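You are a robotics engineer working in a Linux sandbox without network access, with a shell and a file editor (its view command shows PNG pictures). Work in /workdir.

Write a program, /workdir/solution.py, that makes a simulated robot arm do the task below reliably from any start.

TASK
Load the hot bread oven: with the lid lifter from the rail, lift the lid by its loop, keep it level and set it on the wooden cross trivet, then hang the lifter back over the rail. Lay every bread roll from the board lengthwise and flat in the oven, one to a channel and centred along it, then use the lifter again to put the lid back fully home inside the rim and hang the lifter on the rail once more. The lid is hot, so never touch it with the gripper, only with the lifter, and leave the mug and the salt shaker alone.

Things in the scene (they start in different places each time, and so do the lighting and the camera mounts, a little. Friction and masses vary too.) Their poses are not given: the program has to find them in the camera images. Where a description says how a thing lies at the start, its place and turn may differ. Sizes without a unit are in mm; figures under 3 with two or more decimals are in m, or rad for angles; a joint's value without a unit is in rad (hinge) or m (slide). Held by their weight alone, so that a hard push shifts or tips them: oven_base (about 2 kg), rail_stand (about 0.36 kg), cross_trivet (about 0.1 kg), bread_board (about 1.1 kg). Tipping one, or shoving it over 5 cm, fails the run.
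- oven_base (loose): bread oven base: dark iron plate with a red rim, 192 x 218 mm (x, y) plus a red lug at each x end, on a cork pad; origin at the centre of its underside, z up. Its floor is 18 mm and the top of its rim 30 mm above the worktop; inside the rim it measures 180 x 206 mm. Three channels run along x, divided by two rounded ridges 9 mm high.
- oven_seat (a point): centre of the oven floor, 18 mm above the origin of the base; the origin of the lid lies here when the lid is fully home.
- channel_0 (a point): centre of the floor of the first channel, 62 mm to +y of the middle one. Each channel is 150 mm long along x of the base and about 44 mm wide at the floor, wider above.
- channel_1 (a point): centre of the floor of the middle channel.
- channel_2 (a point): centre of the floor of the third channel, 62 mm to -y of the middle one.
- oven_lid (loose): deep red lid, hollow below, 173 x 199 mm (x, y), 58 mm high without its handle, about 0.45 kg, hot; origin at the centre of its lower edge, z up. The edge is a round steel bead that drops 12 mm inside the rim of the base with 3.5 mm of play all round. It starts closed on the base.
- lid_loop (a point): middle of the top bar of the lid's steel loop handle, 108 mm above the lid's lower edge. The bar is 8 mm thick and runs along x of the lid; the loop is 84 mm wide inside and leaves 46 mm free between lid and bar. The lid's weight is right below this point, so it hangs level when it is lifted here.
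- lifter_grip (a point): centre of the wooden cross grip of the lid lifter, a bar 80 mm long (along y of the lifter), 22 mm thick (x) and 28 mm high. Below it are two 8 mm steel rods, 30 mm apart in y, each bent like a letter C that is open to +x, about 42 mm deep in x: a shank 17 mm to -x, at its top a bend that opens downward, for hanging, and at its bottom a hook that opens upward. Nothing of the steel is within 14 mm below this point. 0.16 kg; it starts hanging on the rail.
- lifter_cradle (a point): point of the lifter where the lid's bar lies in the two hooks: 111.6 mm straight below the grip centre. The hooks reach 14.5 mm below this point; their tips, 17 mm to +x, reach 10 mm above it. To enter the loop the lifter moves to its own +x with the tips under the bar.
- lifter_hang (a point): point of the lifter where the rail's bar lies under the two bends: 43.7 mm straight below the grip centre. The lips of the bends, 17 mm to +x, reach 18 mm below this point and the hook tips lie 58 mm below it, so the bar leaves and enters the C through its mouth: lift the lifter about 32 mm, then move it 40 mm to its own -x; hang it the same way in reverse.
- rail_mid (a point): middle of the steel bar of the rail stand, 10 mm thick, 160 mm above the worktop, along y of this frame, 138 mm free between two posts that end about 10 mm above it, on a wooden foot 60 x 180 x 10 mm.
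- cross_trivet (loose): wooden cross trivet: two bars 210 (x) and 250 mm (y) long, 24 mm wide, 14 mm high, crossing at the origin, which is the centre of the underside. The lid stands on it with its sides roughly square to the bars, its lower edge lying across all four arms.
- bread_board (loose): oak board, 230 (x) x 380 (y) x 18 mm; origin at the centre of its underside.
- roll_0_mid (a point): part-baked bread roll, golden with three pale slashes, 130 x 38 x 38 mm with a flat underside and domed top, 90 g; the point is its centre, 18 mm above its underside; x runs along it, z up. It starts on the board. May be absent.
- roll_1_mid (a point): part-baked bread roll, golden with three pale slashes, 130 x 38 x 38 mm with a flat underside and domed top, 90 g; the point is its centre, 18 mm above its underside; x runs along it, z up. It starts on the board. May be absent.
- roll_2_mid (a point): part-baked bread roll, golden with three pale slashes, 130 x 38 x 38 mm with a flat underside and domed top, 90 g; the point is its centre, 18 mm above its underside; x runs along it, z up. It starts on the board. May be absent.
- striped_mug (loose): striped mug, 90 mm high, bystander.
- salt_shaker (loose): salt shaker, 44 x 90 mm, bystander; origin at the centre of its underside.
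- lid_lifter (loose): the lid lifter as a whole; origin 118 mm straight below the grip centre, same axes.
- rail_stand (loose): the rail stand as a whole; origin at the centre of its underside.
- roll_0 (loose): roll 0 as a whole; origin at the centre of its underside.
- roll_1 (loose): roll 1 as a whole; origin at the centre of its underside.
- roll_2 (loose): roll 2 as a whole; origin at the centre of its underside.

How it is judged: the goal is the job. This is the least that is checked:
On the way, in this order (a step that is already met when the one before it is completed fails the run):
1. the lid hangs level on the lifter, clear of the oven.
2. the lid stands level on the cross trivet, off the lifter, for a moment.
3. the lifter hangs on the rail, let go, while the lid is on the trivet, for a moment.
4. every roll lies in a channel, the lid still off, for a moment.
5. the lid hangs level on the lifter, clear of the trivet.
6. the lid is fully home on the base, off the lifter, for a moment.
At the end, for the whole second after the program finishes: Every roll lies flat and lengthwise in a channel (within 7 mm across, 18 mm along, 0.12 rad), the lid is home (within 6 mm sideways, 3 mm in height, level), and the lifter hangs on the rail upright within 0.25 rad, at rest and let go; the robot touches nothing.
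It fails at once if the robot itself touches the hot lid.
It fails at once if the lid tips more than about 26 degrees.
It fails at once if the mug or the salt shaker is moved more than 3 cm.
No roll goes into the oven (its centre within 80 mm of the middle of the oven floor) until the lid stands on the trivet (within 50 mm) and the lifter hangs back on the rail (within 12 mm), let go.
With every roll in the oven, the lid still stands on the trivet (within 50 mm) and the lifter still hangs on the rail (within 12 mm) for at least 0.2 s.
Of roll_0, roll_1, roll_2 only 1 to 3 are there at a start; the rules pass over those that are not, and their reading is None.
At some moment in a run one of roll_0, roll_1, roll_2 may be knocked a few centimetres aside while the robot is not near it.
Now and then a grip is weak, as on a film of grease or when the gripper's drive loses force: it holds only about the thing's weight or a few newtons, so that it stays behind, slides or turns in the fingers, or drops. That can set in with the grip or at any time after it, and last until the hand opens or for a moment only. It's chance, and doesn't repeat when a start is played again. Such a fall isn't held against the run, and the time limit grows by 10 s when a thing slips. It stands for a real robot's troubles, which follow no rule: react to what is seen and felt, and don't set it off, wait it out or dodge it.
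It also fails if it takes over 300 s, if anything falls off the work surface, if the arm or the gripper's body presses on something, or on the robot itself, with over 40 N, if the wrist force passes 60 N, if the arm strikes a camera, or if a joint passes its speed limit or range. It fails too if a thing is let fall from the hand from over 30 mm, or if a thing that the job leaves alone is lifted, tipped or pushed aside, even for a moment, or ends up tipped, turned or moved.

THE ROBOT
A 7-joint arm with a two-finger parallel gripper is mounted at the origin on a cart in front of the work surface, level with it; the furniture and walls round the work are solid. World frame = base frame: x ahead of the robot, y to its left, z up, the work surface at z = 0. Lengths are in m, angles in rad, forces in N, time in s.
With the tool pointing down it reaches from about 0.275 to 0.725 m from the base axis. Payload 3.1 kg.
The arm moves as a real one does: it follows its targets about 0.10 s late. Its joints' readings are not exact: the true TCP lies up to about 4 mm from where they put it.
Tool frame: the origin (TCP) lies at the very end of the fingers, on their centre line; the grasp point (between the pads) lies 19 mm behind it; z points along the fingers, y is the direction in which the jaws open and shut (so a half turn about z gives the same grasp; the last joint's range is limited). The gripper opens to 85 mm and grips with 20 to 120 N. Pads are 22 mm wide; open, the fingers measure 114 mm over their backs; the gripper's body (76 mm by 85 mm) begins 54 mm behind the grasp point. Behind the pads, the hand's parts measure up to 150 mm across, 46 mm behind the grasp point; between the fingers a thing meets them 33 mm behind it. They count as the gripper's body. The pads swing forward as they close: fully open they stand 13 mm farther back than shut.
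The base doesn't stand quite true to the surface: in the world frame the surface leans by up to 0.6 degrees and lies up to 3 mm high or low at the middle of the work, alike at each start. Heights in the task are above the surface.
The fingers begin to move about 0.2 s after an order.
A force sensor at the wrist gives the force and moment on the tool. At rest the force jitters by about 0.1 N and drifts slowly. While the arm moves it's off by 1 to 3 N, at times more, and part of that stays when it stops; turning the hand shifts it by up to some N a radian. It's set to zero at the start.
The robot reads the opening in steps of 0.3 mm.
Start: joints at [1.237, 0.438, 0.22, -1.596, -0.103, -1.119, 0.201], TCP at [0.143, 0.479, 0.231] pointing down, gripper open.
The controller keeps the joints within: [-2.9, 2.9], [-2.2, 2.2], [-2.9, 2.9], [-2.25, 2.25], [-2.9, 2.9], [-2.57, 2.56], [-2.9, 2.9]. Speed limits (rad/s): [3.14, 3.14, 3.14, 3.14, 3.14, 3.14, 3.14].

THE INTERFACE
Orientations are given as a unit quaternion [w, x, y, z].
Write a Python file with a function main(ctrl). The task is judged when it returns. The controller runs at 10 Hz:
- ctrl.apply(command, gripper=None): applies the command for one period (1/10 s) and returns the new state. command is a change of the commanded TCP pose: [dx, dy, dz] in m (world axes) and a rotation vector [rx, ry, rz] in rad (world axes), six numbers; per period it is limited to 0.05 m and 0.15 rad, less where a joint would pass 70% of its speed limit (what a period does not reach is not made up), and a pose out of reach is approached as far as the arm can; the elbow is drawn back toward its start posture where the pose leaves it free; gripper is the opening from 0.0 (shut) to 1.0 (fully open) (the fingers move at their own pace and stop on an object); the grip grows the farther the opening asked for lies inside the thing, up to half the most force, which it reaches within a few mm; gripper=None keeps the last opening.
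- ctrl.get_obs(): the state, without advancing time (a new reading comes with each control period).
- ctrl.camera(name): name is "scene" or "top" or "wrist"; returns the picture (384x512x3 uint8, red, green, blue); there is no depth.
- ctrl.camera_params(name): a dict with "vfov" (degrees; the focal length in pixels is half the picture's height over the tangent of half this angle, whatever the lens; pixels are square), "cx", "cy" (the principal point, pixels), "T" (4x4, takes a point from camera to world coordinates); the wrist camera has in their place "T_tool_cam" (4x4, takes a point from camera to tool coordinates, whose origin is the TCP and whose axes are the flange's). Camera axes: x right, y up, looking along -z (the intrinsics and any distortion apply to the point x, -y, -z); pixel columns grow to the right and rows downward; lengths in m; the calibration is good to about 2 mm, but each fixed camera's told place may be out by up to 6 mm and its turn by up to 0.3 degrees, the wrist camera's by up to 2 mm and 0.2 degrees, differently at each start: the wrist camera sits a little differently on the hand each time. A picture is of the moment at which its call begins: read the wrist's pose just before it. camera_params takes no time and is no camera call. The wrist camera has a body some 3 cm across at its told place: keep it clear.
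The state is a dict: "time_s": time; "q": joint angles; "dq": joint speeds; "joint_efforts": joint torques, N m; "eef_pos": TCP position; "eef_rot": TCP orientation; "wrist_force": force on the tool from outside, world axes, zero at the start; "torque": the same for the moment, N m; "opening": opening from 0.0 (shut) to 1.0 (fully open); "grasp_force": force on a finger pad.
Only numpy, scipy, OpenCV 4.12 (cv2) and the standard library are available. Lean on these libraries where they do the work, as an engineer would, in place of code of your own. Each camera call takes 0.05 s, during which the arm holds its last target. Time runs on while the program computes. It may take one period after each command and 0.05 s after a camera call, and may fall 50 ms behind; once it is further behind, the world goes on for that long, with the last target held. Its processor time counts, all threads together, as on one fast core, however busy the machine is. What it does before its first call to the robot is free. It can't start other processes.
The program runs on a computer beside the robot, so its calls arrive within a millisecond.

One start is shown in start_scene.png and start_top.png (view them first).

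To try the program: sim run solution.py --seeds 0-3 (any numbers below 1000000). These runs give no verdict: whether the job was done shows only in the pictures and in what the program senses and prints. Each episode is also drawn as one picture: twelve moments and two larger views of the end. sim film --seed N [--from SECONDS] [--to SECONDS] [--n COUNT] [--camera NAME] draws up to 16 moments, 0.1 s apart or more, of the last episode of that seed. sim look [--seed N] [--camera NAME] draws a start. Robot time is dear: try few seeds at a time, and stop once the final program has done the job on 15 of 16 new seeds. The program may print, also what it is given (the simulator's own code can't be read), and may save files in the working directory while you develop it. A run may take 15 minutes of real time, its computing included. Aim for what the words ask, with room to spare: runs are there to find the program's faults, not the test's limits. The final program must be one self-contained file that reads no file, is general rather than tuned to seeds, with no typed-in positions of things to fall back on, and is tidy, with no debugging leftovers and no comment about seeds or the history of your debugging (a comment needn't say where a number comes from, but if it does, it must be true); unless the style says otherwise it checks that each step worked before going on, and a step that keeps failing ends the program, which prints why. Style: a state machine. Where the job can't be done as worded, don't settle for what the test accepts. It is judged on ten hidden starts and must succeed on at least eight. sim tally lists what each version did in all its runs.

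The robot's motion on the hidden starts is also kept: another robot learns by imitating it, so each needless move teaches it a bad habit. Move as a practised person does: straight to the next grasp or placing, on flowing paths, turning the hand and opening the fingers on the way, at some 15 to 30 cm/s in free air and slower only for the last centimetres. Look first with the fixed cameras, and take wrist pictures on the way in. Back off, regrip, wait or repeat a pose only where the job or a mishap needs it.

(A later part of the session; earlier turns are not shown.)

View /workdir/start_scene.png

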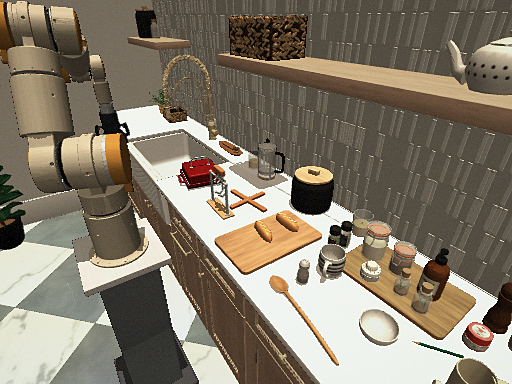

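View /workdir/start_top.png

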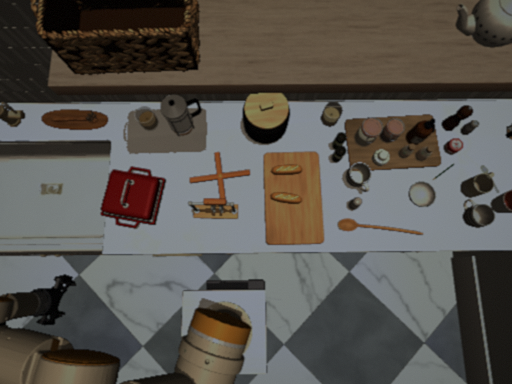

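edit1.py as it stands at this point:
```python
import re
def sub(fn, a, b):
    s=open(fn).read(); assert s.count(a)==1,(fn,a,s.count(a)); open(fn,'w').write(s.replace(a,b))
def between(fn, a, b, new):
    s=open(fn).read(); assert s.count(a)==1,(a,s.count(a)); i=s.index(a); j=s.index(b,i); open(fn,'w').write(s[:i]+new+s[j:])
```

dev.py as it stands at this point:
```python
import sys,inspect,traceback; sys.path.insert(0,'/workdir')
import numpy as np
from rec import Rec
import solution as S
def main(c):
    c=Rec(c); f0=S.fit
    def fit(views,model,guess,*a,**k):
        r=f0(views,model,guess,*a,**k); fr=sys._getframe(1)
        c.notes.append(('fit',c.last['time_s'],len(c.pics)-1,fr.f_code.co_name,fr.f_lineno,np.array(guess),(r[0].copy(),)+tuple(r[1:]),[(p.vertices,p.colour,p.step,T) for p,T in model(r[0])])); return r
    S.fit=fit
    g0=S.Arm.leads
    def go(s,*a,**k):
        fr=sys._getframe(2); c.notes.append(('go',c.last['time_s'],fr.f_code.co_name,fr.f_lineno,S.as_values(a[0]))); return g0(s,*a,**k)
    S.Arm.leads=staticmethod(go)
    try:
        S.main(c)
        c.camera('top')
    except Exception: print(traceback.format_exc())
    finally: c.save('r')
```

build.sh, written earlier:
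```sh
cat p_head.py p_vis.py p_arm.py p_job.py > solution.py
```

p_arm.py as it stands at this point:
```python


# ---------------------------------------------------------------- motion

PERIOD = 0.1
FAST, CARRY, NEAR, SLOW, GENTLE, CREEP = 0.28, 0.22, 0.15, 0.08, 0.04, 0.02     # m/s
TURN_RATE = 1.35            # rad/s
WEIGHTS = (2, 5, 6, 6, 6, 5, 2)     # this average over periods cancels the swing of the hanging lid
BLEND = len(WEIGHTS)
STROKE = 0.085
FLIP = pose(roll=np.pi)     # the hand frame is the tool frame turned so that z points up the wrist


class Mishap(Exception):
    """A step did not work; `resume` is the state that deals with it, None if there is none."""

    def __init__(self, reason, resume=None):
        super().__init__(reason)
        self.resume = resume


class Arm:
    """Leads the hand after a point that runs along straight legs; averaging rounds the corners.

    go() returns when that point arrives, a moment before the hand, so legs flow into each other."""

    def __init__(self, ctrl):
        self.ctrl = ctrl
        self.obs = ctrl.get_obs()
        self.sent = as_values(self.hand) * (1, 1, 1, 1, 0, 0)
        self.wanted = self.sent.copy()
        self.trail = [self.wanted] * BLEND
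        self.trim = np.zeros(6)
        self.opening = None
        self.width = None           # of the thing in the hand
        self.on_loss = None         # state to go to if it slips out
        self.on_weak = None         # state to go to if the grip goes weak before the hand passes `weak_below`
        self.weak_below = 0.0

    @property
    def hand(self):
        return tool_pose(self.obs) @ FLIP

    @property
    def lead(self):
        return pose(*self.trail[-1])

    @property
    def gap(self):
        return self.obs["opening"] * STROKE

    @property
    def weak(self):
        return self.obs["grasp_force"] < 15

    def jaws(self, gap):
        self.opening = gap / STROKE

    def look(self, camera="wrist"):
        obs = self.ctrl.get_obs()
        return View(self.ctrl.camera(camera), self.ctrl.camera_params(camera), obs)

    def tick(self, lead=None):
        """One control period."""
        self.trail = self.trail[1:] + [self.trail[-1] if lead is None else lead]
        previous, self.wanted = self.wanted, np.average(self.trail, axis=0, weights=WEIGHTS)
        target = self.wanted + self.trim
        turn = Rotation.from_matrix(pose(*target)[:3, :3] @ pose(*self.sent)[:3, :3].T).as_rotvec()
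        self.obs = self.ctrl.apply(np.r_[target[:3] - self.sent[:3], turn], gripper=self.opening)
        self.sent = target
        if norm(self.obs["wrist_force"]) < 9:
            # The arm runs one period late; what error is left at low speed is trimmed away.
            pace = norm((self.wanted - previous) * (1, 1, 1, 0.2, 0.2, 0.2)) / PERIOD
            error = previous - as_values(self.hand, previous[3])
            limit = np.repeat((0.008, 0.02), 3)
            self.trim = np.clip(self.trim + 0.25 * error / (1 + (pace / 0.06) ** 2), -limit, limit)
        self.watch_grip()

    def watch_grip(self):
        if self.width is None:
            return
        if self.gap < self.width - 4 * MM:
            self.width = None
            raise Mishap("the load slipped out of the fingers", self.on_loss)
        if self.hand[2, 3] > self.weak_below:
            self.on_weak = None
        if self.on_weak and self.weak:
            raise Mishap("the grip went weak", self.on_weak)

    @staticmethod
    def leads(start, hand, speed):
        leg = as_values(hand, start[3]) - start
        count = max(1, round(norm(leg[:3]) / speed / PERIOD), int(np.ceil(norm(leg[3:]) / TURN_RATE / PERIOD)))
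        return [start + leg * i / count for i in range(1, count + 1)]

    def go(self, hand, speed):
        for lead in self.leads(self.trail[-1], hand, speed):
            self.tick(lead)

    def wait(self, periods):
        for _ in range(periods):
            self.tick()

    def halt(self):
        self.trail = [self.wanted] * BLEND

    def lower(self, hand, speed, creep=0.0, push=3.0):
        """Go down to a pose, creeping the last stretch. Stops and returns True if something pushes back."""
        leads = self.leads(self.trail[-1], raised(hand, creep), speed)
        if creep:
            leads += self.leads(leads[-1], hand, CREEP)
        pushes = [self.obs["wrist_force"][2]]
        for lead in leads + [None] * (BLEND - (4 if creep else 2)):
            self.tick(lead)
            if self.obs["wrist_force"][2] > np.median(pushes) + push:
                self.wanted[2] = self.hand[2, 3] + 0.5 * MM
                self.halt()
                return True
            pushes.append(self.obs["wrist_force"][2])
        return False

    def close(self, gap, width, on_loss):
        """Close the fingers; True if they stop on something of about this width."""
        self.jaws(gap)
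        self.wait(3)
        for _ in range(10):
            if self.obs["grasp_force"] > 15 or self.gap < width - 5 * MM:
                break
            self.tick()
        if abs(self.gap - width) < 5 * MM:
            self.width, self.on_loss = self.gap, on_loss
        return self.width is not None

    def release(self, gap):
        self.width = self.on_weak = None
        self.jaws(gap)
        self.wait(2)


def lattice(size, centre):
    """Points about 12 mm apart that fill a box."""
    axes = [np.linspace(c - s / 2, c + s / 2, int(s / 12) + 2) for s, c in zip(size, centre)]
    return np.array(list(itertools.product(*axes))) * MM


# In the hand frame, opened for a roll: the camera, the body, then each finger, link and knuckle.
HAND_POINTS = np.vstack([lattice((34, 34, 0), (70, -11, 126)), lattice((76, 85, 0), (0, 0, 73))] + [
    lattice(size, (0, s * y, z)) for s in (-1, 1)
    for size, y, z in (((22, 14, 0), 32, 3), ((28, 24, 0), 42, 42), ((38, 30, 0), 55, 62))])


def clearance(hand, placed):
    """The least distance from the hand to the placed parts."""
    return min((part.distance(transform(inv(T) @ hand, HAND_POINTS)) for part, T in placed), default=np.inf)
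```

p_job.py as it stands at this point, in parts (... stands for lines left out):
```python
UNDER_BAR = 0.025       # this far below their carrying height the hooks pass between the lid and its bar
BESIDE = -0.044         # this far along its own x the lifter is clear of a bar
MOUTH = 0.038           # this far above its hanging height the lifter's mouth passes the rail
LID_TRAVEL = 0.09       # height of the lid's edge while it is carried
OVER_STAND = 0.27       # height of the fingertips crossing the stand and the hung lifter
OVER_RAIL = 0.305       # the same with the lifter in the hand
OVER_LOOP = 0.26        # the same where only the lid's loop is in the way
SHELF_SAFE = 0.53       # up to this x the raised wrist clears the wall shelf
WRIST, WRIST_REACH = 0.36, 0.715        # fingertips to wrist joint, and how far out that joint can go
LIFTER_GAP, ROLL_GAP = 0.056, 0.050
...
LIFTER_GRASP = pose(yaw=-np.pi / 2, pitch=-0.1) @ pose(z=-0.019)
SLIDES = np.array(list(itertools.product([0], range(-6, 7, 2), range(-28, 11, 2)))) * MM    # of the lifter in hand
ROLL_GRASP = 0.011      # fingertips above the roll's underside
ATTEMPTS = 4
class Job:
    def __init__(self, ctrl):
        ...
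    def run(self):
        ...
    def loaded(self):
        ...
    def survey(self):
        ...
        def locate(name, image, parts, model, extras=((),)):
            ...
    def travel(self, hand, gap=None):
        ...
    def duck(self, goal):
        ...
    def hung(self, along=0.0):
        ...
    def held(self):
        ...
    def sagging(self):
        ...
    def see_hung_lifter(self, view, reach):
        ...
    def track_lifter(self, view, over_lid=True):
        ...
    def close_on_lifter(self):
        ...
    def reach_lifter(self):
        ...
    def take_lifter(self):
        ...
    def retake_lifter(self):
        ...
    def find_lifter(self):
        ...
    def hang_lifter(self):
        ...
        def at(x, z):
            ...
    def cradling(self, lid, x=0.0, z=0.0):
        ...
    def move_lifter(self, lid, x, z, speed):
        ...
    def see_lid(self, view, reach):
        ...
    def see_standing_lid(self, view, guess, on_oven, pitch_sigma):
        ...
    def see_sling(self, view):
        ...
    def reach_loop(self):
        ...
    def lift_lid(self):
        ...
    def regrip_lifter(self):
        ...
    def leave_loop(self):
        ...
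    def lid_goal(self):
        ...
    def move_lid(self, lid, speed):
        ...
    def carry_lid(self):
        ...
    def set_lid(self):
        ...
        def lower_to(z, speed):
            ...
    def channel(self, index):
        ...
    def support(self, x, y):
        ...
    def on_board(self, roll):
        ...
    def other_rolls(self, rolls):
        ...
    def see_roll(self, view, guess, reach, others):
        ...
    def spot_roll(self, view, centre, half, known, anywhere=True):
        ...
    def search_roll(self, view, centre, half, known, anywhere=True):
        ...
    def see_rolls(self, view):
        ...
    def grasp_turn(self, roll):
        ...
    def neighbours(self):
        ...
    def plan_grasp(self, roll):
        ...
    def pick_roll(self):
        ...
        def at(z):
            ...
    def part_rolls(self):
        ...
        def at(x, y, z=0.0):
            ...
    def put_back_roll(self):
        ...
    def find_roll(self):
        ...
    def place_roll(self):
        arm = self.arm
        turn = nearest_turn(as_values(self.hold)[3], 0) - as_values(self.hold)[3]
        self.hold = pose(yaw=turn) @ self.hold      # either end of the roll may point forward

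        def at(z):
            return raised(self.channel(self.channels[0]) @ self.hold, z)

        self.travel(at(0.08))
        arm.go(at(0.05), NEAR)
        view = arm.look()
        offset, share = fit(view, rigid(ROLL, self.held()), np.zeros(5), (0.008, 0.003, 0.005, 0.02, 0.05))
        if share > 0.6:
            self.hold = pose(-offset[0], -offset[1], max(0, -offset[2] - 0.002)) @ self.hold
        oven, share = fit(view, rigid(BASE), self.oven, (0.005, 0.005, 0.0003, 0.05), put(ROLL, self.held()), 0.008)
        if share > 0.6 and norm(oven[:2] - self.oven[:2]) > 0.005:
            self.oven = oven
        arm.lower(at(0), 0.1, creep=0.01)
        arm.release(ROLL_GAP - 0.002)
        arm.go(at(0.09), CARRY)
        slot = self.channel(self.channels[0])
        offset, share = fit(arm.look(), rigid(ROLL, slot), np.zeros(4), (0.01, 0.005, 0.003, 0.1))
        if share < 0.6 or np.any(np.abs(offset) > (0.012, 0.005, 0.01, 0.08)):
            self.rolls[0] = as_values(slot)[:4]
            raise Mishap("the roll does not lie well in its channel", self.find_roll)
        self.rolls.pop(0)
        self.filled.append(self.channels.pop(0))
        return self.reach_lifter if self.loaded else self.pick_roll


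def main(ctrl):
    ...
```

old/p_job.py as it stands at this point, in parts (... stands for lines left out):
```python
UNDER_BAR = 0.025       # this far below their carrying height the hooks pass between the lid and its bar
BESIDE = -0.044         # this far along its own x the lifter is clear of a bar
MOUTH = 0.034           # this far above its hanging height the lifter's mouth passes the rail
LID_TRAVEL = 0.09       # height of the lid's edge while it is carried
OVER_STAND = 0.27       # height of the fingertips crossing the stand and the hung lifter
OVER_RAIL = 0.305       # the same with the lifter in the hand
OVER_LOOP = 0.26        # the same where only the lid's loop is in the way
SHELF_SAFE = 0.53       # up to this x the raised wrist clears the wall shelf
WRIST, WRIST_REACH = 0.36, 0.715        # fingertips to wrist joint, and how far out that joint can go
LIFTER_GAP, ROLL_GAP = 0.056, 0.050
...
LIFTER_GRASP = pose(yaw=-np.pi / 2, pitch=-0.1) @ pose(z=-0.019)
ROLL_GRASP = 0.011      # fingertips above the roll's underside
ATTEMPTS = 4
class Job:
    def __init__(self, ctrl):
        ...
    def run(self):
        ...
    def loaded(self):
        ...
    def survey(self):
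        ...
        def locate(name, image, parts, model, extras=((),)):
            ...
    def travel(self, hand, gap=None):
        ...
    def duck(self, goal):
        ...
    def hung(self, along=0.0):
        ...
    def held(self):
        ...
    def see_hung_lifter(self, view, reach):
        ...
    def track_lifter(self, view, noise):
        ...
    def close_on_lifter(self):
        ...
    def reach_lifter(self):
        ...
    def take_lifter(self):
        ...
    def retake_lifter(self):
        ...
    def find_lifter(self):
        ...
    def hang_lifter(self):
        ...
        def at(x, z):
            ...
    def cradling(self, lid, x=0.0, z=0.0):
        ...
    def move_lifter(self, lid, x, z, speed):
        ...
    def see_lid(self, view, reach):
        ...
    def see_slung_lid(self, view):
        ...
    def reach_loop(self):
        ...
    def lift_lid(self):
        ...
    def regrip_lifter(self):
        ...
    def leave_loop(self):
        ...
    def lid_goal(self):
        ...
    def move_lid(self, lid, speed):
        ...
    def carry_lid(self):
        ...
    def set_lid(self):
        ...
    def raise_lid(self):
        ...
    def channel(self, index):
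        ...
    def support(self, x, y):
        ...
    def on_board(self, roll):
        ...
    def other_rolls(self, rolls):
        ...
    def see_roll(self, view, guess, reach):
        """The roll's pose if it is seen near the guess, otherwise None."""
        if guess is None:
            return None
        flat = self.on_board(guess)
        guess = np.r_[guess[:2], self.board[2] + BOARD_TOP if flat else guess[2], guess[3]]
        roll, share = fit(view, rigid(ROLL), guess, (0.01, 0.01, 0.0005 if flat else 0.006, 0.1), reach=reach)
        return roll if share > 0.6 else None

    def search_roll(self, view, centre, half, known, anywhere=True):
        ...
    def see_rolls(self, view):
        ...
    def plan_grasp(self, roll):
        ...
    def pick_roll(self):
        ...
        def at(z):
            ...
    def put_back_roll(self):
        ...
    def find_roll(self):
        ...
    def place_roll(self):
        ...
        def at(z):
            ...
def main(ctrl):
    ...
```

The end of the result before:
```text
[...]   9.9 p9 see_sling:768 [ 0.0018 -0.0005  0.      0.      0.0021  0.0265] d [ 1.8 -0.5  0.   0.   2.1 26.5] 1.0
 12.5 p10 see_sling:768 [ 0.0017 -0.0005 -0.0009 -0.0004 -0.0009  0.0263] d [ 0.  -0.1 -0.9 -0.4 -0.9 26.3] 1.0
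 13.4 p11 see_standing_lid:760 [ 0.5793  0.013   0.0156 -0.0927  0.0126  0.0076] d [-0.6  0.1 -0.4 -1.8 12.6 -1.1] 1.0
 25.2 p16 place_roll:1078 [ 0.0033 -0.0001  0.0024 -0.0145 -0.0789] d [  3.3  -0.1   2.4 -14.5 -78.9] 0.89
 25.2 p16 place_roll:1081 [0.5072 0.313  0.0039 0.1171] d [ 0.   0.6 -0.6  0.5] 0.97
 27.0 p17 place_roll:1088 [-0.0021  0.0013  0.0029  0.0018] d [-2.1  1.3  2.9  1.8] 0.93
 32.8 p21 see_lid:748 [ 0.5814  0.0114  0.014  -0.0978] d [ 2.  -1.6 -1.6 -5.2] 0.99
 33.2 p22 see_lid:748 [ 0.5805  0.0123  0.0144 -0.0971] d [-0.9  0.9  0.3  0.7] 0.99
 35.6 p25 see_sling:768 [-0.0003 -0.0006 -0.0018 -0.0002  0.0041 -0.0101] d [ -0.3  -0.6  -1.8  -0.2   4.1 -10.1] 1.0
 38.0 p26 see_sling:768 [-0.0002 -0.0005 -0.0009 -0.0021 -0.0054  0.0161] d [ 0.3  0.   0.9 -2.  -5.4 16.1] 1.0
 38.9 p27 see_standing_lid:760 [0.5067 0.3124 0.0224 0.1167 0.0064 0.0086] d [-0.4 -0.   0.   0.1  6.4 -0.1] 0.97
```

```bash
cd /workdir && python3 show.py r_22364 f 19 44| cut -c1-140; python3 show.py r_22364 l 24.5 33 | cut -c1-110; python3 show.py r_22364 p 26 38
```

View /workdir/d/a.png

```text
 19.2 p13 see_hung_lifter:638 [ 0.4569  0.0078  0.0002 -0.0157 -0.0024  0.0045] d [-1.2  1.6  0.  -5.9 -2.4  4.5] 0.84
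 19.2 p13 see_hung_lifter:639 [0.] d [0.] 0.82
 20.8 p14 see_rolls:942 [ 0.493   0.3512  0.001  -1.6031] d [-2.9 -1.2  1.2  1.3] 0.91
 20.8 p14 see_roll:919 [ 0.4904  0.3421  0.0188 -1.4211] d [-3.9 -6.8 -0.2  0.4] 0.94
 20.8 p14 see_roll:919 [0.3675 0.334  0.0192 1.3903] d [ -4.   -3.9   0.2 -16.2] 0.82
 20.8 p14 see_roll:919 [ 0.6029  0.3692  0.019  -1.5112] d [-14.4  -1.6   0.   28.8] 0.11
 20.8 p14 see_roll:919 [ 0.5784  0.3489  0.0193 -1.5451] d [ 1.4  2.2  0.3 25.7] 0.87
 21.2 p15 see_roll:919 [ 0.4896  0.3406  0.0189 -1.4188] d [-0.8 -1.5 -0.1  2.3] 0.95
 26.1 p16 place_roll:1078 [ 0.0016  0.0004  0.0028 -0.0178 -0.09  ] d [  1.6   0.4   2.8 -17.8 -90. ] 0.86
 26.1 p16 place_roll:1081 [ 0.5007 -0.3343  0.0007 -0.1814] d [-1.5 -6.9 -0.  -8.1] 0.66
 27.9 p17 place_roll:1088 [-0.0015 -0.0002  0.0022 -0.0114] d [ -1.5  -0.2   2.2 -11.4] 0.56
 28.9 p18 see_roll:919 [ 0.4924 -0.3946  0.0307 -0.2081] d [ 8.1 -2.9 12.1 53.7] 0.72
 29.1 p19 see_roll:919 [ 0.4918 -0.3951  0.0351 -0.1942] d [-0.6 -0.5  4.4 13.8] 0.78
 29.1 p19 see_roll:919 [0.3675 0.334  0.019  1.3903] d [0. 0. 0. 0.] 0.0
 29.1 p19 see_roll:919 [ 0.5784  0.3489  0.019  -1.5451] d [0. 0. 0. 0.] 0.0
 29.3 p20 see_roll:919 [ 0.4914 -0.3951  0.0354 -0.1962] d [-0.4 -0.   0.2 -2. ] 0.78
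 31.3 p21 place_roll:1078 [ 0.0003 -0.0003  0.0004 -0.0054  0.0109] d [ 0.3 -0.3  0.4 -5.4 10.9] 0.35
 31.3 p21 place_roll:1081 [ 0.5017 -0.3278  0.0004 -0.1739] d [ 1.   6.5 -0.3  7.6] 0.94
 32.6 p22 place_roll:1088 [ 0.0003 -0.0024  0.0025  0.0171] d [ 0.3 -2.4  2.5 17.1] 0.14
 33.7 p23 see_roll:919 [ 0.4904 -0.3953  0.0341 -0.1679] d [  6.6  -2.8  15.7 -37. ] 0.81
 33.8 p24 see_roll:919 [ 0.4899 -0.3952  0.0347 -0.1686] d [-0.5  0.1  0.6 -0.7] 0.78
 33.8 p24 see_roll:919 [0.3675 0.334  0.019  1.3903] d [0. 0. 0. 0.] 0.0
 33.8 p24 see_roll:919 [ 0.5784  0.3489  0.019  -1.5451] d [0. 0. 0. 0.] 0.0
 34.1 p25 see_roll:919 [ 0.4902 -0.3956  0.0351 -0.1684] d [ 0.3 -0.4  0.4  0.2] 0.79
 36.0 p26 place_roll:1078 [ 0.0009 -0.0002  0.0014 -0.0076  0.0031] d [ 0.9 -0.2  1.4 -7.6  3.1] 0.32
 36.0 p26 place_roll:1081 [ 0.5017 -0.3277  0.0003 -0.1742] d [-0.   0.1 -0.1 -0.3] 0.96
 37.4 p27 place_roll:1088 [-0.0017 -0.0017 -0.0008 -0.0219] d [ -1.7  -1.7  -0.8 -21.9] 0.38
 38.4 p28 see_roll:919 [ 0.4885 -0.3932  0.0321 -0.183 ] d [  1.2  -0.4  13.7 -52.1] 0.76
 38.6 p29 see_roll:919 [ 0.4895 -0.3936  0.0337 -0.1895] d [ 0.9 -0.3  1.6 -6.4] 0.8
 38.6 p29 see_roll:919 [0.3675 0.334  0.019  1.3903] d [0. 0. 0. 0.] 0.0
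 38.6 p29 see_roll:919 [ 0.5784  0.3489  0.019  -1.5451] d [0. 0. 0. 0.] 0.0
 38.8 p30 see_roll:919 [ 0.4895 -0.3937  0.0335 -0.1904] d [ 0.1 -0.2 -0.2 -1. ] 0.8
 40.8 p31 place_roll:1078 [ 0.0005  0.0007  0.0016 -0.0201 -0.0124] d [  0.5   0.7   1.6 -20.1 -12.4] 0.37
 40.8 p31 place_roll:1081 [ 0.5017 -0.3277  0.0003 -0.1745] d [ 0.   0.1 -0.1 -0.7] 0.98
 42.1 p32 place_roll:1088 [-0.0021 -0.0022  0.0045 -0.0086] d [-2.1 -2.2  4.5 -8.6] 0.5
24.52 [ 492.    79.2  271.5 1040.8   -5.4   -4.8] [-0.2  1.  -1.8] [ 0.01  0.01 -0.  ] 35.9 61.4
24.62 [492.8  50.9 273.2 967.   -6.3  -5.4] [ 0.4  0.8 -1.7] [-0.   -0.01  0.01] 35.9 61.4
24.72 [492.1  21.7 273.5 891.9  -5.5  -4.5] [ 1.1 -1.  -2.2] [-0. -0.  0.] 35.9 61.4
24.82 [491.3  -7.3 274.7 816.8  -6.7  -5.6] [ 0.2 -0.1 -1. ] [-0.01  0.05  0.  ] 35.9 61.4
   -> travel 612 [ 0.4915 -0.3885  0.1095 -0.1734  0.      0.    ]
24.92 [492.3 -36.1 275.4 741.8  -9.1  -7.5] [ 0.4  1.  -0.9] [-0.02 -0.    0.  ] 35.9 61.4
25.02 [492.6 -64.6 274.2 667.7  -9.3  -7.3] [-0.   0.3 -0. ] [-0.03 -0.01 -0.01] 35.9 61.4
25.12 [491.8 -92.4 270.7 595.4  -7.3  -5.4] [ 0.2 -0.1 -0.3] [-0.02 -0.01 -0.  ] 35.9 61.4
25.22 [ 490.6 -119.2  264.4  525.4   -4.1   -2.6] [ 1.5 -0.6 -1.8] [-0.03  0.02 -0.  ] 35.9 61.4
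25.32 [ 491.2 -145.1  255.4  457.8   -4.6   -2.7] [-0.1  0.3 -1.1] [-0.02 -0.01 -0.  ] 35.9 61.4
25.42 [ 491.5 -170.2  243.7  392.4   -4.3   -2.3] [-0.4 -0.2 -1. ] [-0.02 -0.   -0.01] 35.9 61.4
25.52 [ 491.7 -194.5  229.8  328.8   -3.8   -1.6] [-0.5  0.2 -1.5] [-0.02 -0.    0.01] 35.9 61.4
25.62 [ 491.7 -218.6  215.1  265.2   -3.2   -0.8] [ 0.2  0.  -0.9] [ 0.   -0.01  0.  ] 35.9 61.4
25.72 [ 491.2 -243.4  200.5  199.1   -2.8   -0.2] [-0.1 -0.1 -1.5] [-0. -0.  0.] 35.9 61.4
25.82 [ 491.2 -267.4  185.8  133.4   -3.5    1.6] [-0.3 -1.  -0.9] [ 0.   -0.02  0.01] 35.9 61.4
25.92 [ 491.6 -291.4  171.1   71.1   -3.     1.8] [-0.6  1.2 -1.1] [-0.   -0.01  0.01] 35.9 61.4
   -> place_roll 1076 [ 0.4915 -0.3885  0.0795 -0.1734  0.      0.    ]
26.02 [ 491.8 -315.5  156.4    9.    -2.6    1.8] [ 0.3  0.2 -0.3] [-0.04 -0.01  0.  ] 35.9 61.4
26.12 [ 491.8 -338.2  141.6  -48.7   -2.2    1.5] [-0.6  0.7 -1.5] [-0.08 -0.02  0.  ] 35.9 61.4
   -> place_roll 1084 [ 0.4878 -0.3954  0.0395 -0.1814  0.      0.    ]
   -> place_roll 1084 [ 0.4878 -0.3954  0.0295 -0.1814  0.      0.    ]
26.27 [ 490.6 -359.5  123.8 -103.1    0.3    1.3] [-1.1  0.3 -0.4] [0.01 0.11 0.01] 35.9 61.4
26.37 [ 494.1 -370.8  111.5 -129.7   -4.4   -0.7] [ 0.7  0.1 -1.7] [-0.02 -0.07  0.  ] 35.9 61.4
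26.47 [ 492.1 -381.8   95.  -156.4   -0.5    0. ] [ 0.7 -1.1 -1.9] [-0.08 -0.01 -0.01] 35.9 61.4
26.57 [ 490.6 -387.8   80.5 -171.3    1.7    0.9] [-0.2 -0.8 -1. ] [-0.03  0.05 -0.01] 35.9 61.4
26.67 [ 492.7 -391.8   70.3 -176.3   -3.8   -1.5] [ 1.  -0.5 -0.6] [-0.06 -0.05  0.01] 35.9 61.4
26.77 [ 492.1 -392.7   60.3 -177.4   -3.5   -1.5] [ 1.   0.6 -0.9] [-0.01 -0.03 -0.  ] 35.9 61.4
26.87 [ 490.1 -392.9   51.1 -178.6   -0.6   -0.2] [ 0.1  0.2 -1.4] [-0.   -0.01  0.  ] 35.9 61.4
26.97 [ 489.1 -394.    44.4 -180.     0.    -0.3] [ 0.2 -0.3 -1.1] [-0.01 -0.01  0.  ] 35.9 61.4
27.07 [ 488.4 -394.9   39.4 -181.1    0.2   -0.3] [ 0.7 -0.3 -1. ] [-0.03 -0.01 -0.01] 35.9 61.4
27.17 [ 488.  -395.2   35.8 -181.6    0.5   -0.2] [ 0.  -0.1 -0.9] [-0.01  0.   -0.01] 35.9 61.4
27.27 [ 487.9 -395.3   33.6 -181.8    0.3   -0.2] [1.  0.8 3.6] [ 0.12  0.12 -0.04] 35.9 62.0
27.37 [ 488.  -395.4   33.2 -181.7    0.5   -0.5] [ 1.   3.  14.3] [ 0.5   0.46 -0.1 ] 35.9 63.3
27.47 [ 488.1 -395.4   32.9 -181.3    1.3   -0.3] [ 0.4  5.6 26.2] [ 0.99  0.81 -0.1 ] 35.9 64.8
   -> place_roll 1086 [ 0.4878 -0.3954  0.1195 -0.1814  0.      0.    ]
27.57 [ 485.9 -393.6   29.5 -181.4    6.6    3.7] [ 0.   0.3 -1.8] [0.03 0.04 0.  ] 47.6 0.0
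27.67 [ 487.  -394.3   31.9 -181.2    3.2    2.4] [ 0.  -0.1 -1.2] [-0.    0.01 -0.  ] 47.9 0.0
27.77 [ 488.3 -395.5   40.1 -181.5   -1.1   -0. ] [ 0.1 -0.6 -0.2] [-0.01 -0.01  0.  ] 47.9 0.0
27.87 [ 488.3 -395.8   51.2 -181.5   -1.6   -0.8] [-0.1 -0.7 -1. ] [-0.01 -0.01 -0.  ] 47.9 0.0
28.02 [ 487.6 -395.5   66.4 -181.2   -1.2   -1.4] [ 0.9 -0.7 -0.2] [-0.04 -0.04 -0.  ] 47.9 0.0
28.12 [ 485.5 -393.5   77.7 -180.9    5.4    2.4] [ 0.1 -0.4 -0.8] [ 0.01  0.03 -0.01] 47.9 0.0
   -> find_roll 1055 [ 0.4878 -0.3954  0.1195 -0.1814  0.      0.    ]
28.22 [ 487.8 -395.6   95.  -181.2   -0.9   -1.3] [-0.1 -0.4 -0.5] [-0.02 -0.03 -0.01] 49.9 0.0
28.32 [ 488.7 -396.5  108.4 -181.7   -3.7   -2.7] [ 0.3 -0.7  0.8] [-0.02 -0.01  0.01] 49.9 0.0
28.42 [ 488.5 -396.2  115.9 -181.7   -2.9   -1.9] [ 0.4 -0.5  0.3] [-0.01 -0.01 -0.01] 49.9 0.0
28.52 [ 488.2 -395.8  119.1 -181.6   -1.5   -1.1] [ 0.4 -0.1 -0.1] [-0.01 -0.01 -0.  ] 49.9 0.0
28.62 [ 488.4 -395.9  119.9 -181.8   -1.3   -0.6] [ 0.2 -0.2 -0.4] [-0.01 -0.01  0.  ] 49.9 0.0
28.72 [ 489.  -396.4  120.1 -182.1   -2.4   -0.9] [ 0.2 -0.3 -0.4] [-0.02 -0.01 -0.  ] 49.9 0.0
28.82 [ 489.2 -396.6  120.4 -182.2   -3.    -1.3] [ 0.1 -0.7 -0. ] [-0.04 -0.02 -0.  ] 49.9 0.0
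28.92 [ 488.1 -395.7  119.8 -181.7   -0.5   -0.3] [-0.   0.1 -0.2] [-0.02 -0.01  0.  ] 49.9 0.0
   -> travel 612 [ 0.4924 -0.3946  0.1117 -0.2081  0.      0.    ]
29.07 [ 487.3 -395.   119.4 -181.9    1.5    0.4] [ 0.3 -0.3 -0.1] [-0.02 -0.02  0.02] 49.9 0.0
   -> pick_roll 1004 [ 0.4918 -0.3951  0.0911 -0.1942  0.      0.    ]
29.22 [ 487.1 -394.6  118.7 -183.9    2.7    0.7] [ 0.   0.  -0.3] [-0.   -0.01 -0.01] 49.9 0.0
29.32 [ 487.7 -394.8  118.5 -186.9    2.2   -0.4] [-0.1  0.4  0.3] [-0.01  0.01 -0.01] 49.9 0.0
   -> pick_roll 1008 [ 0.4914 -0.3951  0.0464 -0.1962  0.      0.    ]
29.47 [ 490.3 -395.7  116.  -190.2   -3.4   -2.6] [0.2 0.2 0.9] [-0.    0.    0.01] 49.9 0.0
29.57 [ 490.9 -395.6  109.  -192.7   -2.7   -1.9] [ 0.  -0.6  0.4] [-0.02 -0.01 -0.01] 49.9 0.0
29.67 [ 491.  -394.8   99.4 -194.8    0.1    0.2] [ 0.4 -0.8 -0.1] [-0.01 -0.02 -0.02] 49.9 0.0
29.77 [ 491.3 -394.5   89.7 -195.9    1.2    1. ] [ 0.5 -0.7 -0.1] [-0.01 -0.02  0.  ] 49.9 0.0
29.87 [ 491.4 -394.6   80.3 -195.6    1.4    1. ] [ 0.2 -0.5 -0.3] [-0.01 -0.02 -0.02] 49.9 0.0
29.97 [ 491.2 -394.7   71.3 -195.1    1.5    1. ] [ 0.1 -0.7 -1.1] [-0.03 -0.01  0.01] 49.9 0.0
30.07 [ 491.1 -394.7   63.2 -195.1    1.4    1. ] [ 0.7 -0.4  0.1] [-0.02 -0.01 -0.  ] 49.9 0.0
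30.17 [ 491.1 -394.7   56.6 -195.3    1.3    0.9] [ 0.9 -0.2 -0.6] [-0.02 -0.01  0.01] 49.9 0.0
30.27 [ 491.2 -394.8   51.8 -195.5    0.9    0.7] [ 0.4  0.2 -0.3] [-0.01 -0.01 -0.01] 49.9 0.0
30.37 [ 491.3 -394.9   48.7 -195.7    0.5    0.5] [ 0.4 -0.1 -0.1] [-0.01 -0.01  0.01] 49.9 0.0
30.47 [ 491.4 -395.    47.1 -195.9    0.2    0.2] [ 0.1 -0.3 -0.2] [-0.02 -0.01  0.  ] 49.9 0.0
30.57 [ 491.5 -395.2   46.8 -196.    -0.2   -0.1] [ 0. -0. -0.] [-0.02 -0.   -0.  ] 49.9 0.0
30.67 [ 491.5 -395.    46.5 -195.5    0.1    0. ] [-0.   0.9 14.1] [ 0.33 -0.01  0.06] 36.9 28.4
   -> pick_roll 1014 [ 0.4914 -0.3951  0.1064 -0.1962  0.      0.    ]
30.77 [ 491.8 -395.4   46.9 -195.9   -0.5   -0.4] [-0.3  1.7 11.5] [0.42 0.14 0.01] 35.2 58.7
30.87 [ 491.9 -395.4   46.9 -196.    -0.6    0. ] [-1.8  1.6 12.8] [0.42 0.46 0.02] 35.2 58.9
30.97 [ 491.1 -394.3   47.9 -196.1    1.6    2.7] [-0.3 -0.7 -2.4] [ 0.   -0.03 -0.  ] 34.9 58.5
   -> travel 612 [ 0.4895 -0.3953  0.1098 -0.1814  0.      0.    ]
31.07 [ 489.7 -393.6   56.5 -195.3    5.6    2.7] [ 0.4 -0.1 -2.6] [-0.02 -0.01 -0.02] 34.9 58.5
   -> place_roll 1076 [ 0.4895 -0.3953  0.0798 -0.1814  0.      0.    ]
31.17 [ 488.8 -394.2   69.5 -193.5    6.    -0.2] [ 0.1  0.4 -1.1] [-0.    0.01  0.  ] 34.9 58.5
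31.27 [ 490.3 -395.7   82.8 -191.7    0.9   -2.6] [-0.2  0.1 -0.3] [-0.02 -0.03  0.  ] 34.9 58.5
   -> place_roll 1084 [ 0.491  -0.3889  0.0395 -0.1739  0.      0.    ]
   -> place_roll 1084 [ 0.491  -0.3889  0.0295 -0.1739  0.      0.    ]
31.42 [ 491.2 -396.3   92.1 -189.6   -2.8   -2.8] [ 0.5 -0.4 -0.9] [-0.02 -0.05 -0.  ] 34.9 58.5
31.52 [ 490.8 -395.6   92.6 -187.6   -1.5   -0.8] [ 0.7 -0.1 -1. ] [-0.04 -0.04 -0.01] 34.9 58.5
31.62 [ 491.  -395.4   92.  -186.5   -2.3   -0.2] [-0.  -0.3 -0.8] [ 0.01  0.04 -0.01] 34.9 58.5
31.72 [ 493.3 -395.1   86.2 -183.7   -9.6   -0.3] [0.6 0.2 0.3] [-0.02 -0.05 -0.01] 34.9 58.5
31.82 [ 491.3 -392.9   72.  -179.3   -4.1    3.2] [-0.  -0.6 -1.9] [-0.   -0.02  0.02] 34.9 58.5
31.92 [ 488.9 -392.5   59.1 -180.8    0.6    3.9] [-0.   0.  -1.9] [-0.03  0.01 -0.01] 34.9 58.5
32.02 [ 488.6 -392.    50.4 -179.8    1.6    2.4] [-0.4 -0.1 -1.5] [-0.03  0.   -0.01] 34.9 58.5
32.12 [ 489.5 -391.4   46.4 -177.     1.6   -0.9] [-5.7  4.8 28.8] [ 1.42  1.18 -0.05] 34.9 63.4
32.22 [ 489.6 -391.5   46.  -176.1    2.6   -3.5] [-9.7  7.6 48.5] [ 2.25  2.15 -0.12] 35.2 66.9
32.32 [ 489.7 -391.6   46.2 -176.1    1.7   -3.6] [-7.9  5.4 33.3] [ 1.6   1.71 -0.06] 34.9 64.8
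   -> place_roll 1086 [ 0.491  -0.3889  0.1195 -0.1739  0.      0.    ]
32.42 [ 489.3 -389.7   43.5 -174.9    3.7   -0.4] [-1.2  0.7 -1.5] [ 0.08  0.11 -0.01] 47.4 0.0
32.52 [ 489.6 -389.4   45.4 -174.     3.4   -0.4] [ 0.1 -0.6 -0.5] [-0.06 -0.04  0.  ] 47.9 0.0
32.62 [ 489.7 -387.6   52.2 -170.9    5.8   -0.1] [ 0.  -0.9  0.1] [-0.03 -0.04  0.  ] 47.9 0.0
32.77 [ 491.5 -386.5   66.3 -169.     2.4   -1. ] [ 0.6 -0.1 -0.3] [-0.02 -0.04 -0.01] 47.9 0.0
32.87 [ 491.2 -386.4   77.9 -170.1    3.2    0.6] [-0.   0.2 -1. ] [-0.01 -0.   -0.  ] 47.9 0.0
   -> find_roll 1055 [ 0.491  -0.3889  0.1195 -0.1739  0.      0.    ]
32.97 [ 491.9 -388.3   93.  -172.2   -0.7   -1.2] [ 0.9  1.5 -0.1] [-0.02 -0.02  0.01] 49.9 0.0
```

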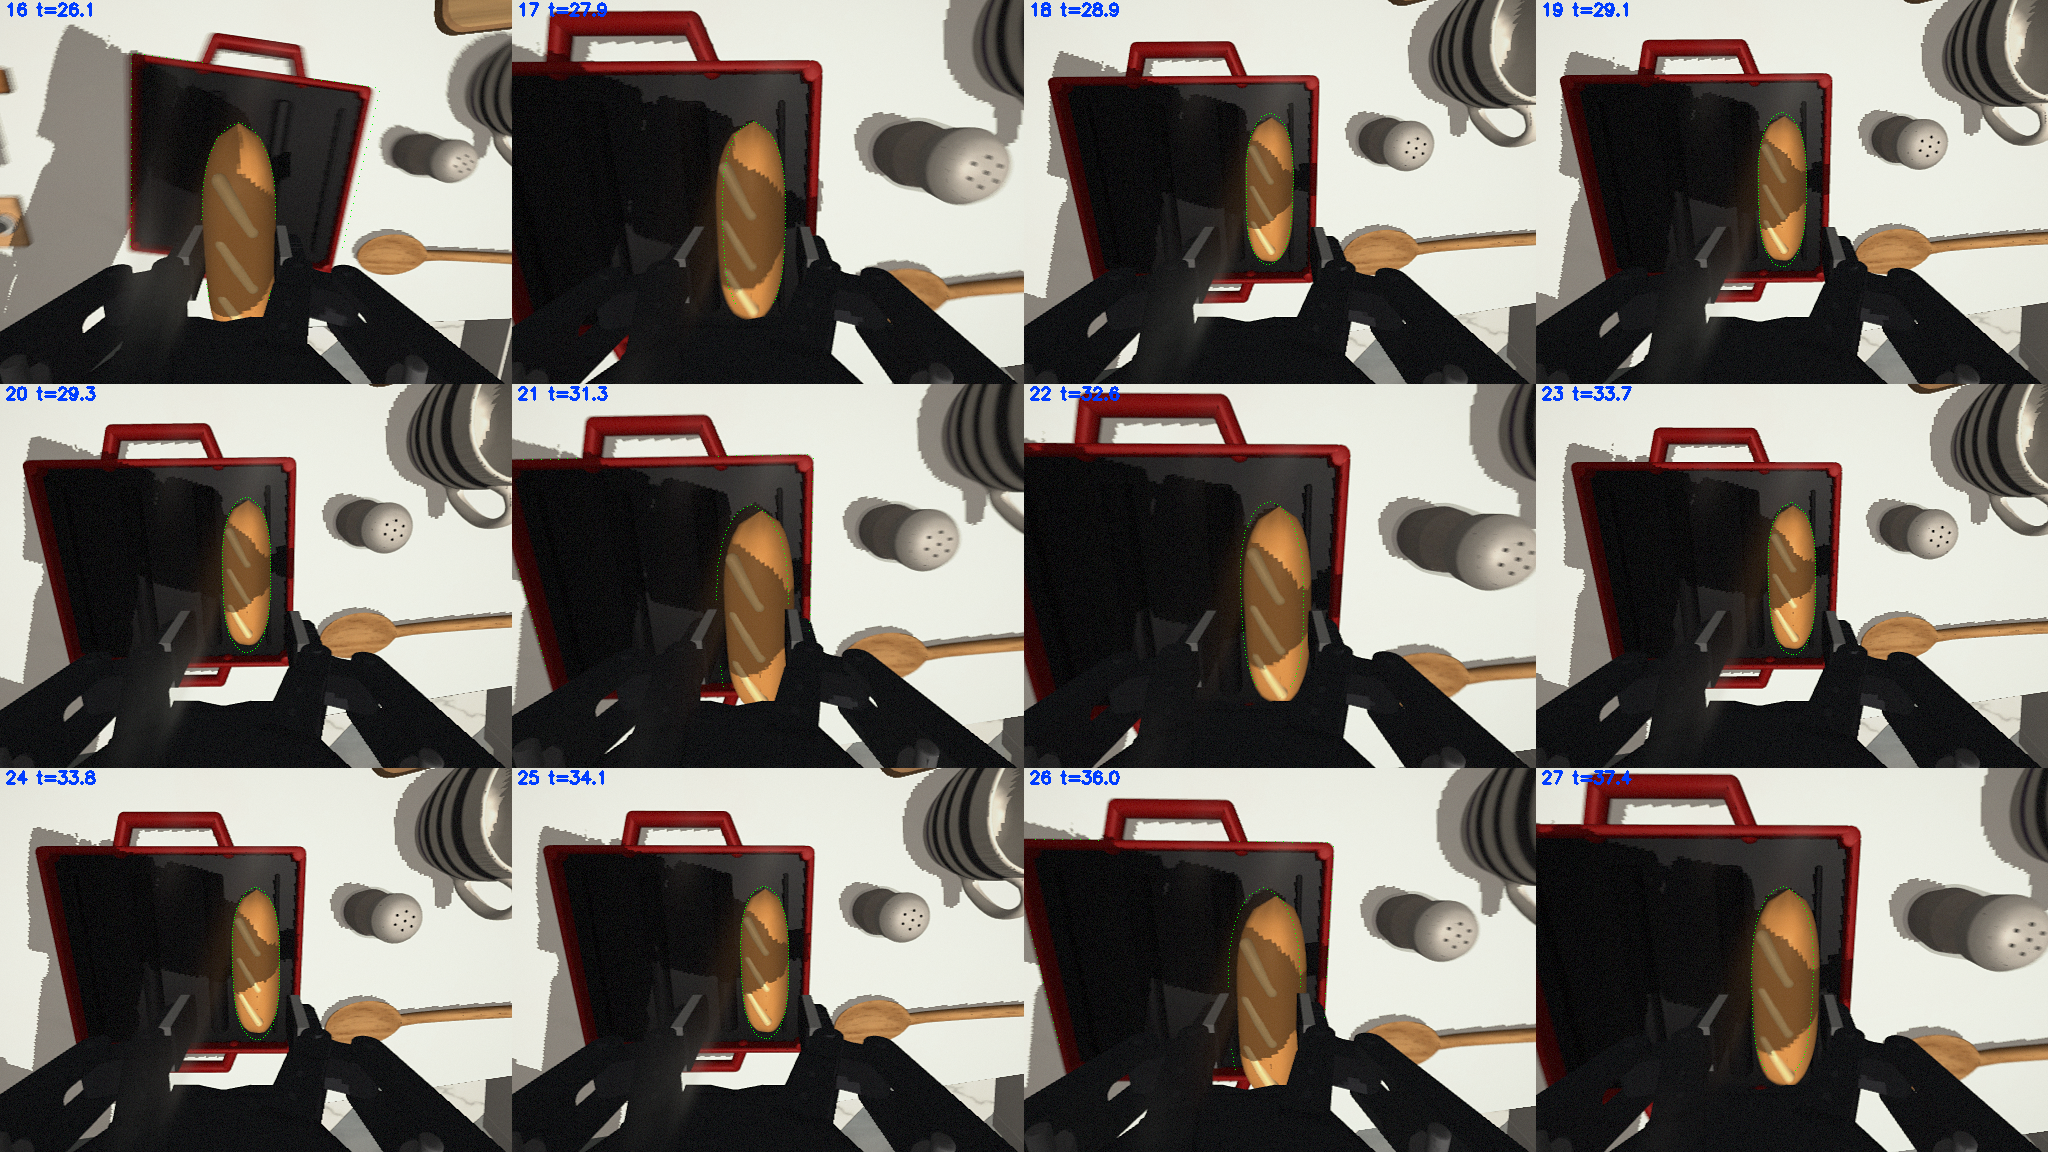

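```bash
cd /workdir && cat > e4.py <<'EOF'
from edit1 import *
J='p_job.py'
sub('p_arm.py','self.hand[2, 3] + 0.5 * MM','self.hand[2, 3] + 2 * MM')
sub(J,"if share > 0.6 and norm(oven[:2] - self.oven[:2]) > 0.005:","if share > 0.9 and norm(oven[:2] - self.oven[:2]) > 0.005:")
sub(J,'''        flat = self.on_board(guess)
        guess = np.r_[guess[:2], self.board[2] + BOARD_TOP if flat else guess[2], guess[3]]
        roll, share = fit(view, rigid(ROLL), guess, (0.01, 0.01, 0.0005 if flat else 0.006, 0.1),
                          self.other_rolls(others), reach)
        return roll if share > 0.6 else None
''','''        x, y, _, yaw = guess
        (x, y, _, yaw), share = fit(view, rigid(ROLL), (x, y, self.support(x, y), yaw),
                                    (0.01, 0.01, 0.0005 if self.on_board(guess) else 0.004, 0.1),
                                    self.other_rolls(others), reach)
        return np.array([x, y, self.support(x, y), yaw]) if share > 0.6 else None
''')
EOF
python3 e4.py && sh build.sh && sim run dev.py --seeds 19-26 | grep -v drawn
```

```text
seed 19: ran (68.09 s, 0.64 s of it while the program computed)
  peaks (forces smoothed over 0.04 s; joint_speed as a share of its limit): {'wrist_N': 9.93, 'joint_speed': 0.42}
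  printed:
    20.9 s: a roll has moved 44 mm
    Done: the oven is loaded and closed, and the lifter is on the rail.
    saved r_22364
seed 20: ran (48.75 s, 0.5 s of it while the program computed)
  peaks (forces smoothed over 0.04 s; joint_speed as a share of its limit): {'wrist_N': 10.34, 'joint_speed': 0.45}
  printed:
    Done: the oven is loaded and closed, and the lifter is on the rail.
    saved r_72285
seed 21: ran (56.49 s, 0.54 s of it while the program computed)
  peaks (forces smoothed over 0.04 s; joint_speed as a share of its limit): {'wrist_N': 10.94, 'joint_speed': 0.55}
  printed:
    Done: the oven is loaded and closed, and the lifter is on the rail.
    saved r_98446
seed 22: ran (47.49 s, 0.54 s of it while the program computed)
  peaks (forces smoothed over 0.04 s; joint_speed as a share of its limit): {'wrist_N': 9.42, 'joint_speed': 0.42}
  printed:
    Done: the oven is loaded and closed, and the lifter is on the rail.
    saved r_32332
seed 23: ran (56.22 s, 0.47 s of it while the program computed)
  peaks (forces smoothed over 0.04 s; joint_speed as a share of its limit): {'wrist_N': 10.61, 'joint_speed': 0.57}
  printed:
    Done: the oven is loaded and closed, and the lifter is on the rail.
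    saved r_41125
seed 24: ran (46.54 s, 0.69 s of it while the program computed)
  peaks (forces smoothed over 0.04 s; joint_speed as a share of its limit): {'wrist_N': 10.3, 'joint_speed': 0.38}
  printed:
    Done: the oven is loaded and closed, and the lifter is on the rail.
    saved r_91999
seed 25: ran (59.48 s, 0.78 s of it while the program computed)
  peaks (forces smoothed over 0.04 s; joint_speed as a share of its limit): {'wrist_N': 12.18, 'joint_speed': 0.58}
  printed:
    0.0 s, survey: the oven is not seen
    40.6 s, take_lifter: the grip went weak
    Done: the oven is loaded and closed, and the lifter is on the rail.
    saved r_25981
seed 26: ran (65.72 s, 0.37 s of it while the program computed)
  peaks (forces smoothed over 0.04 s; joint_speed as a share of its limit): {'wrist_N': 13.54, 'joint_speed': 0.58}
  printed:
    Done: the oven is loaded and closed, and the lifter is on the rail.
    saved r_96830
8 run
```

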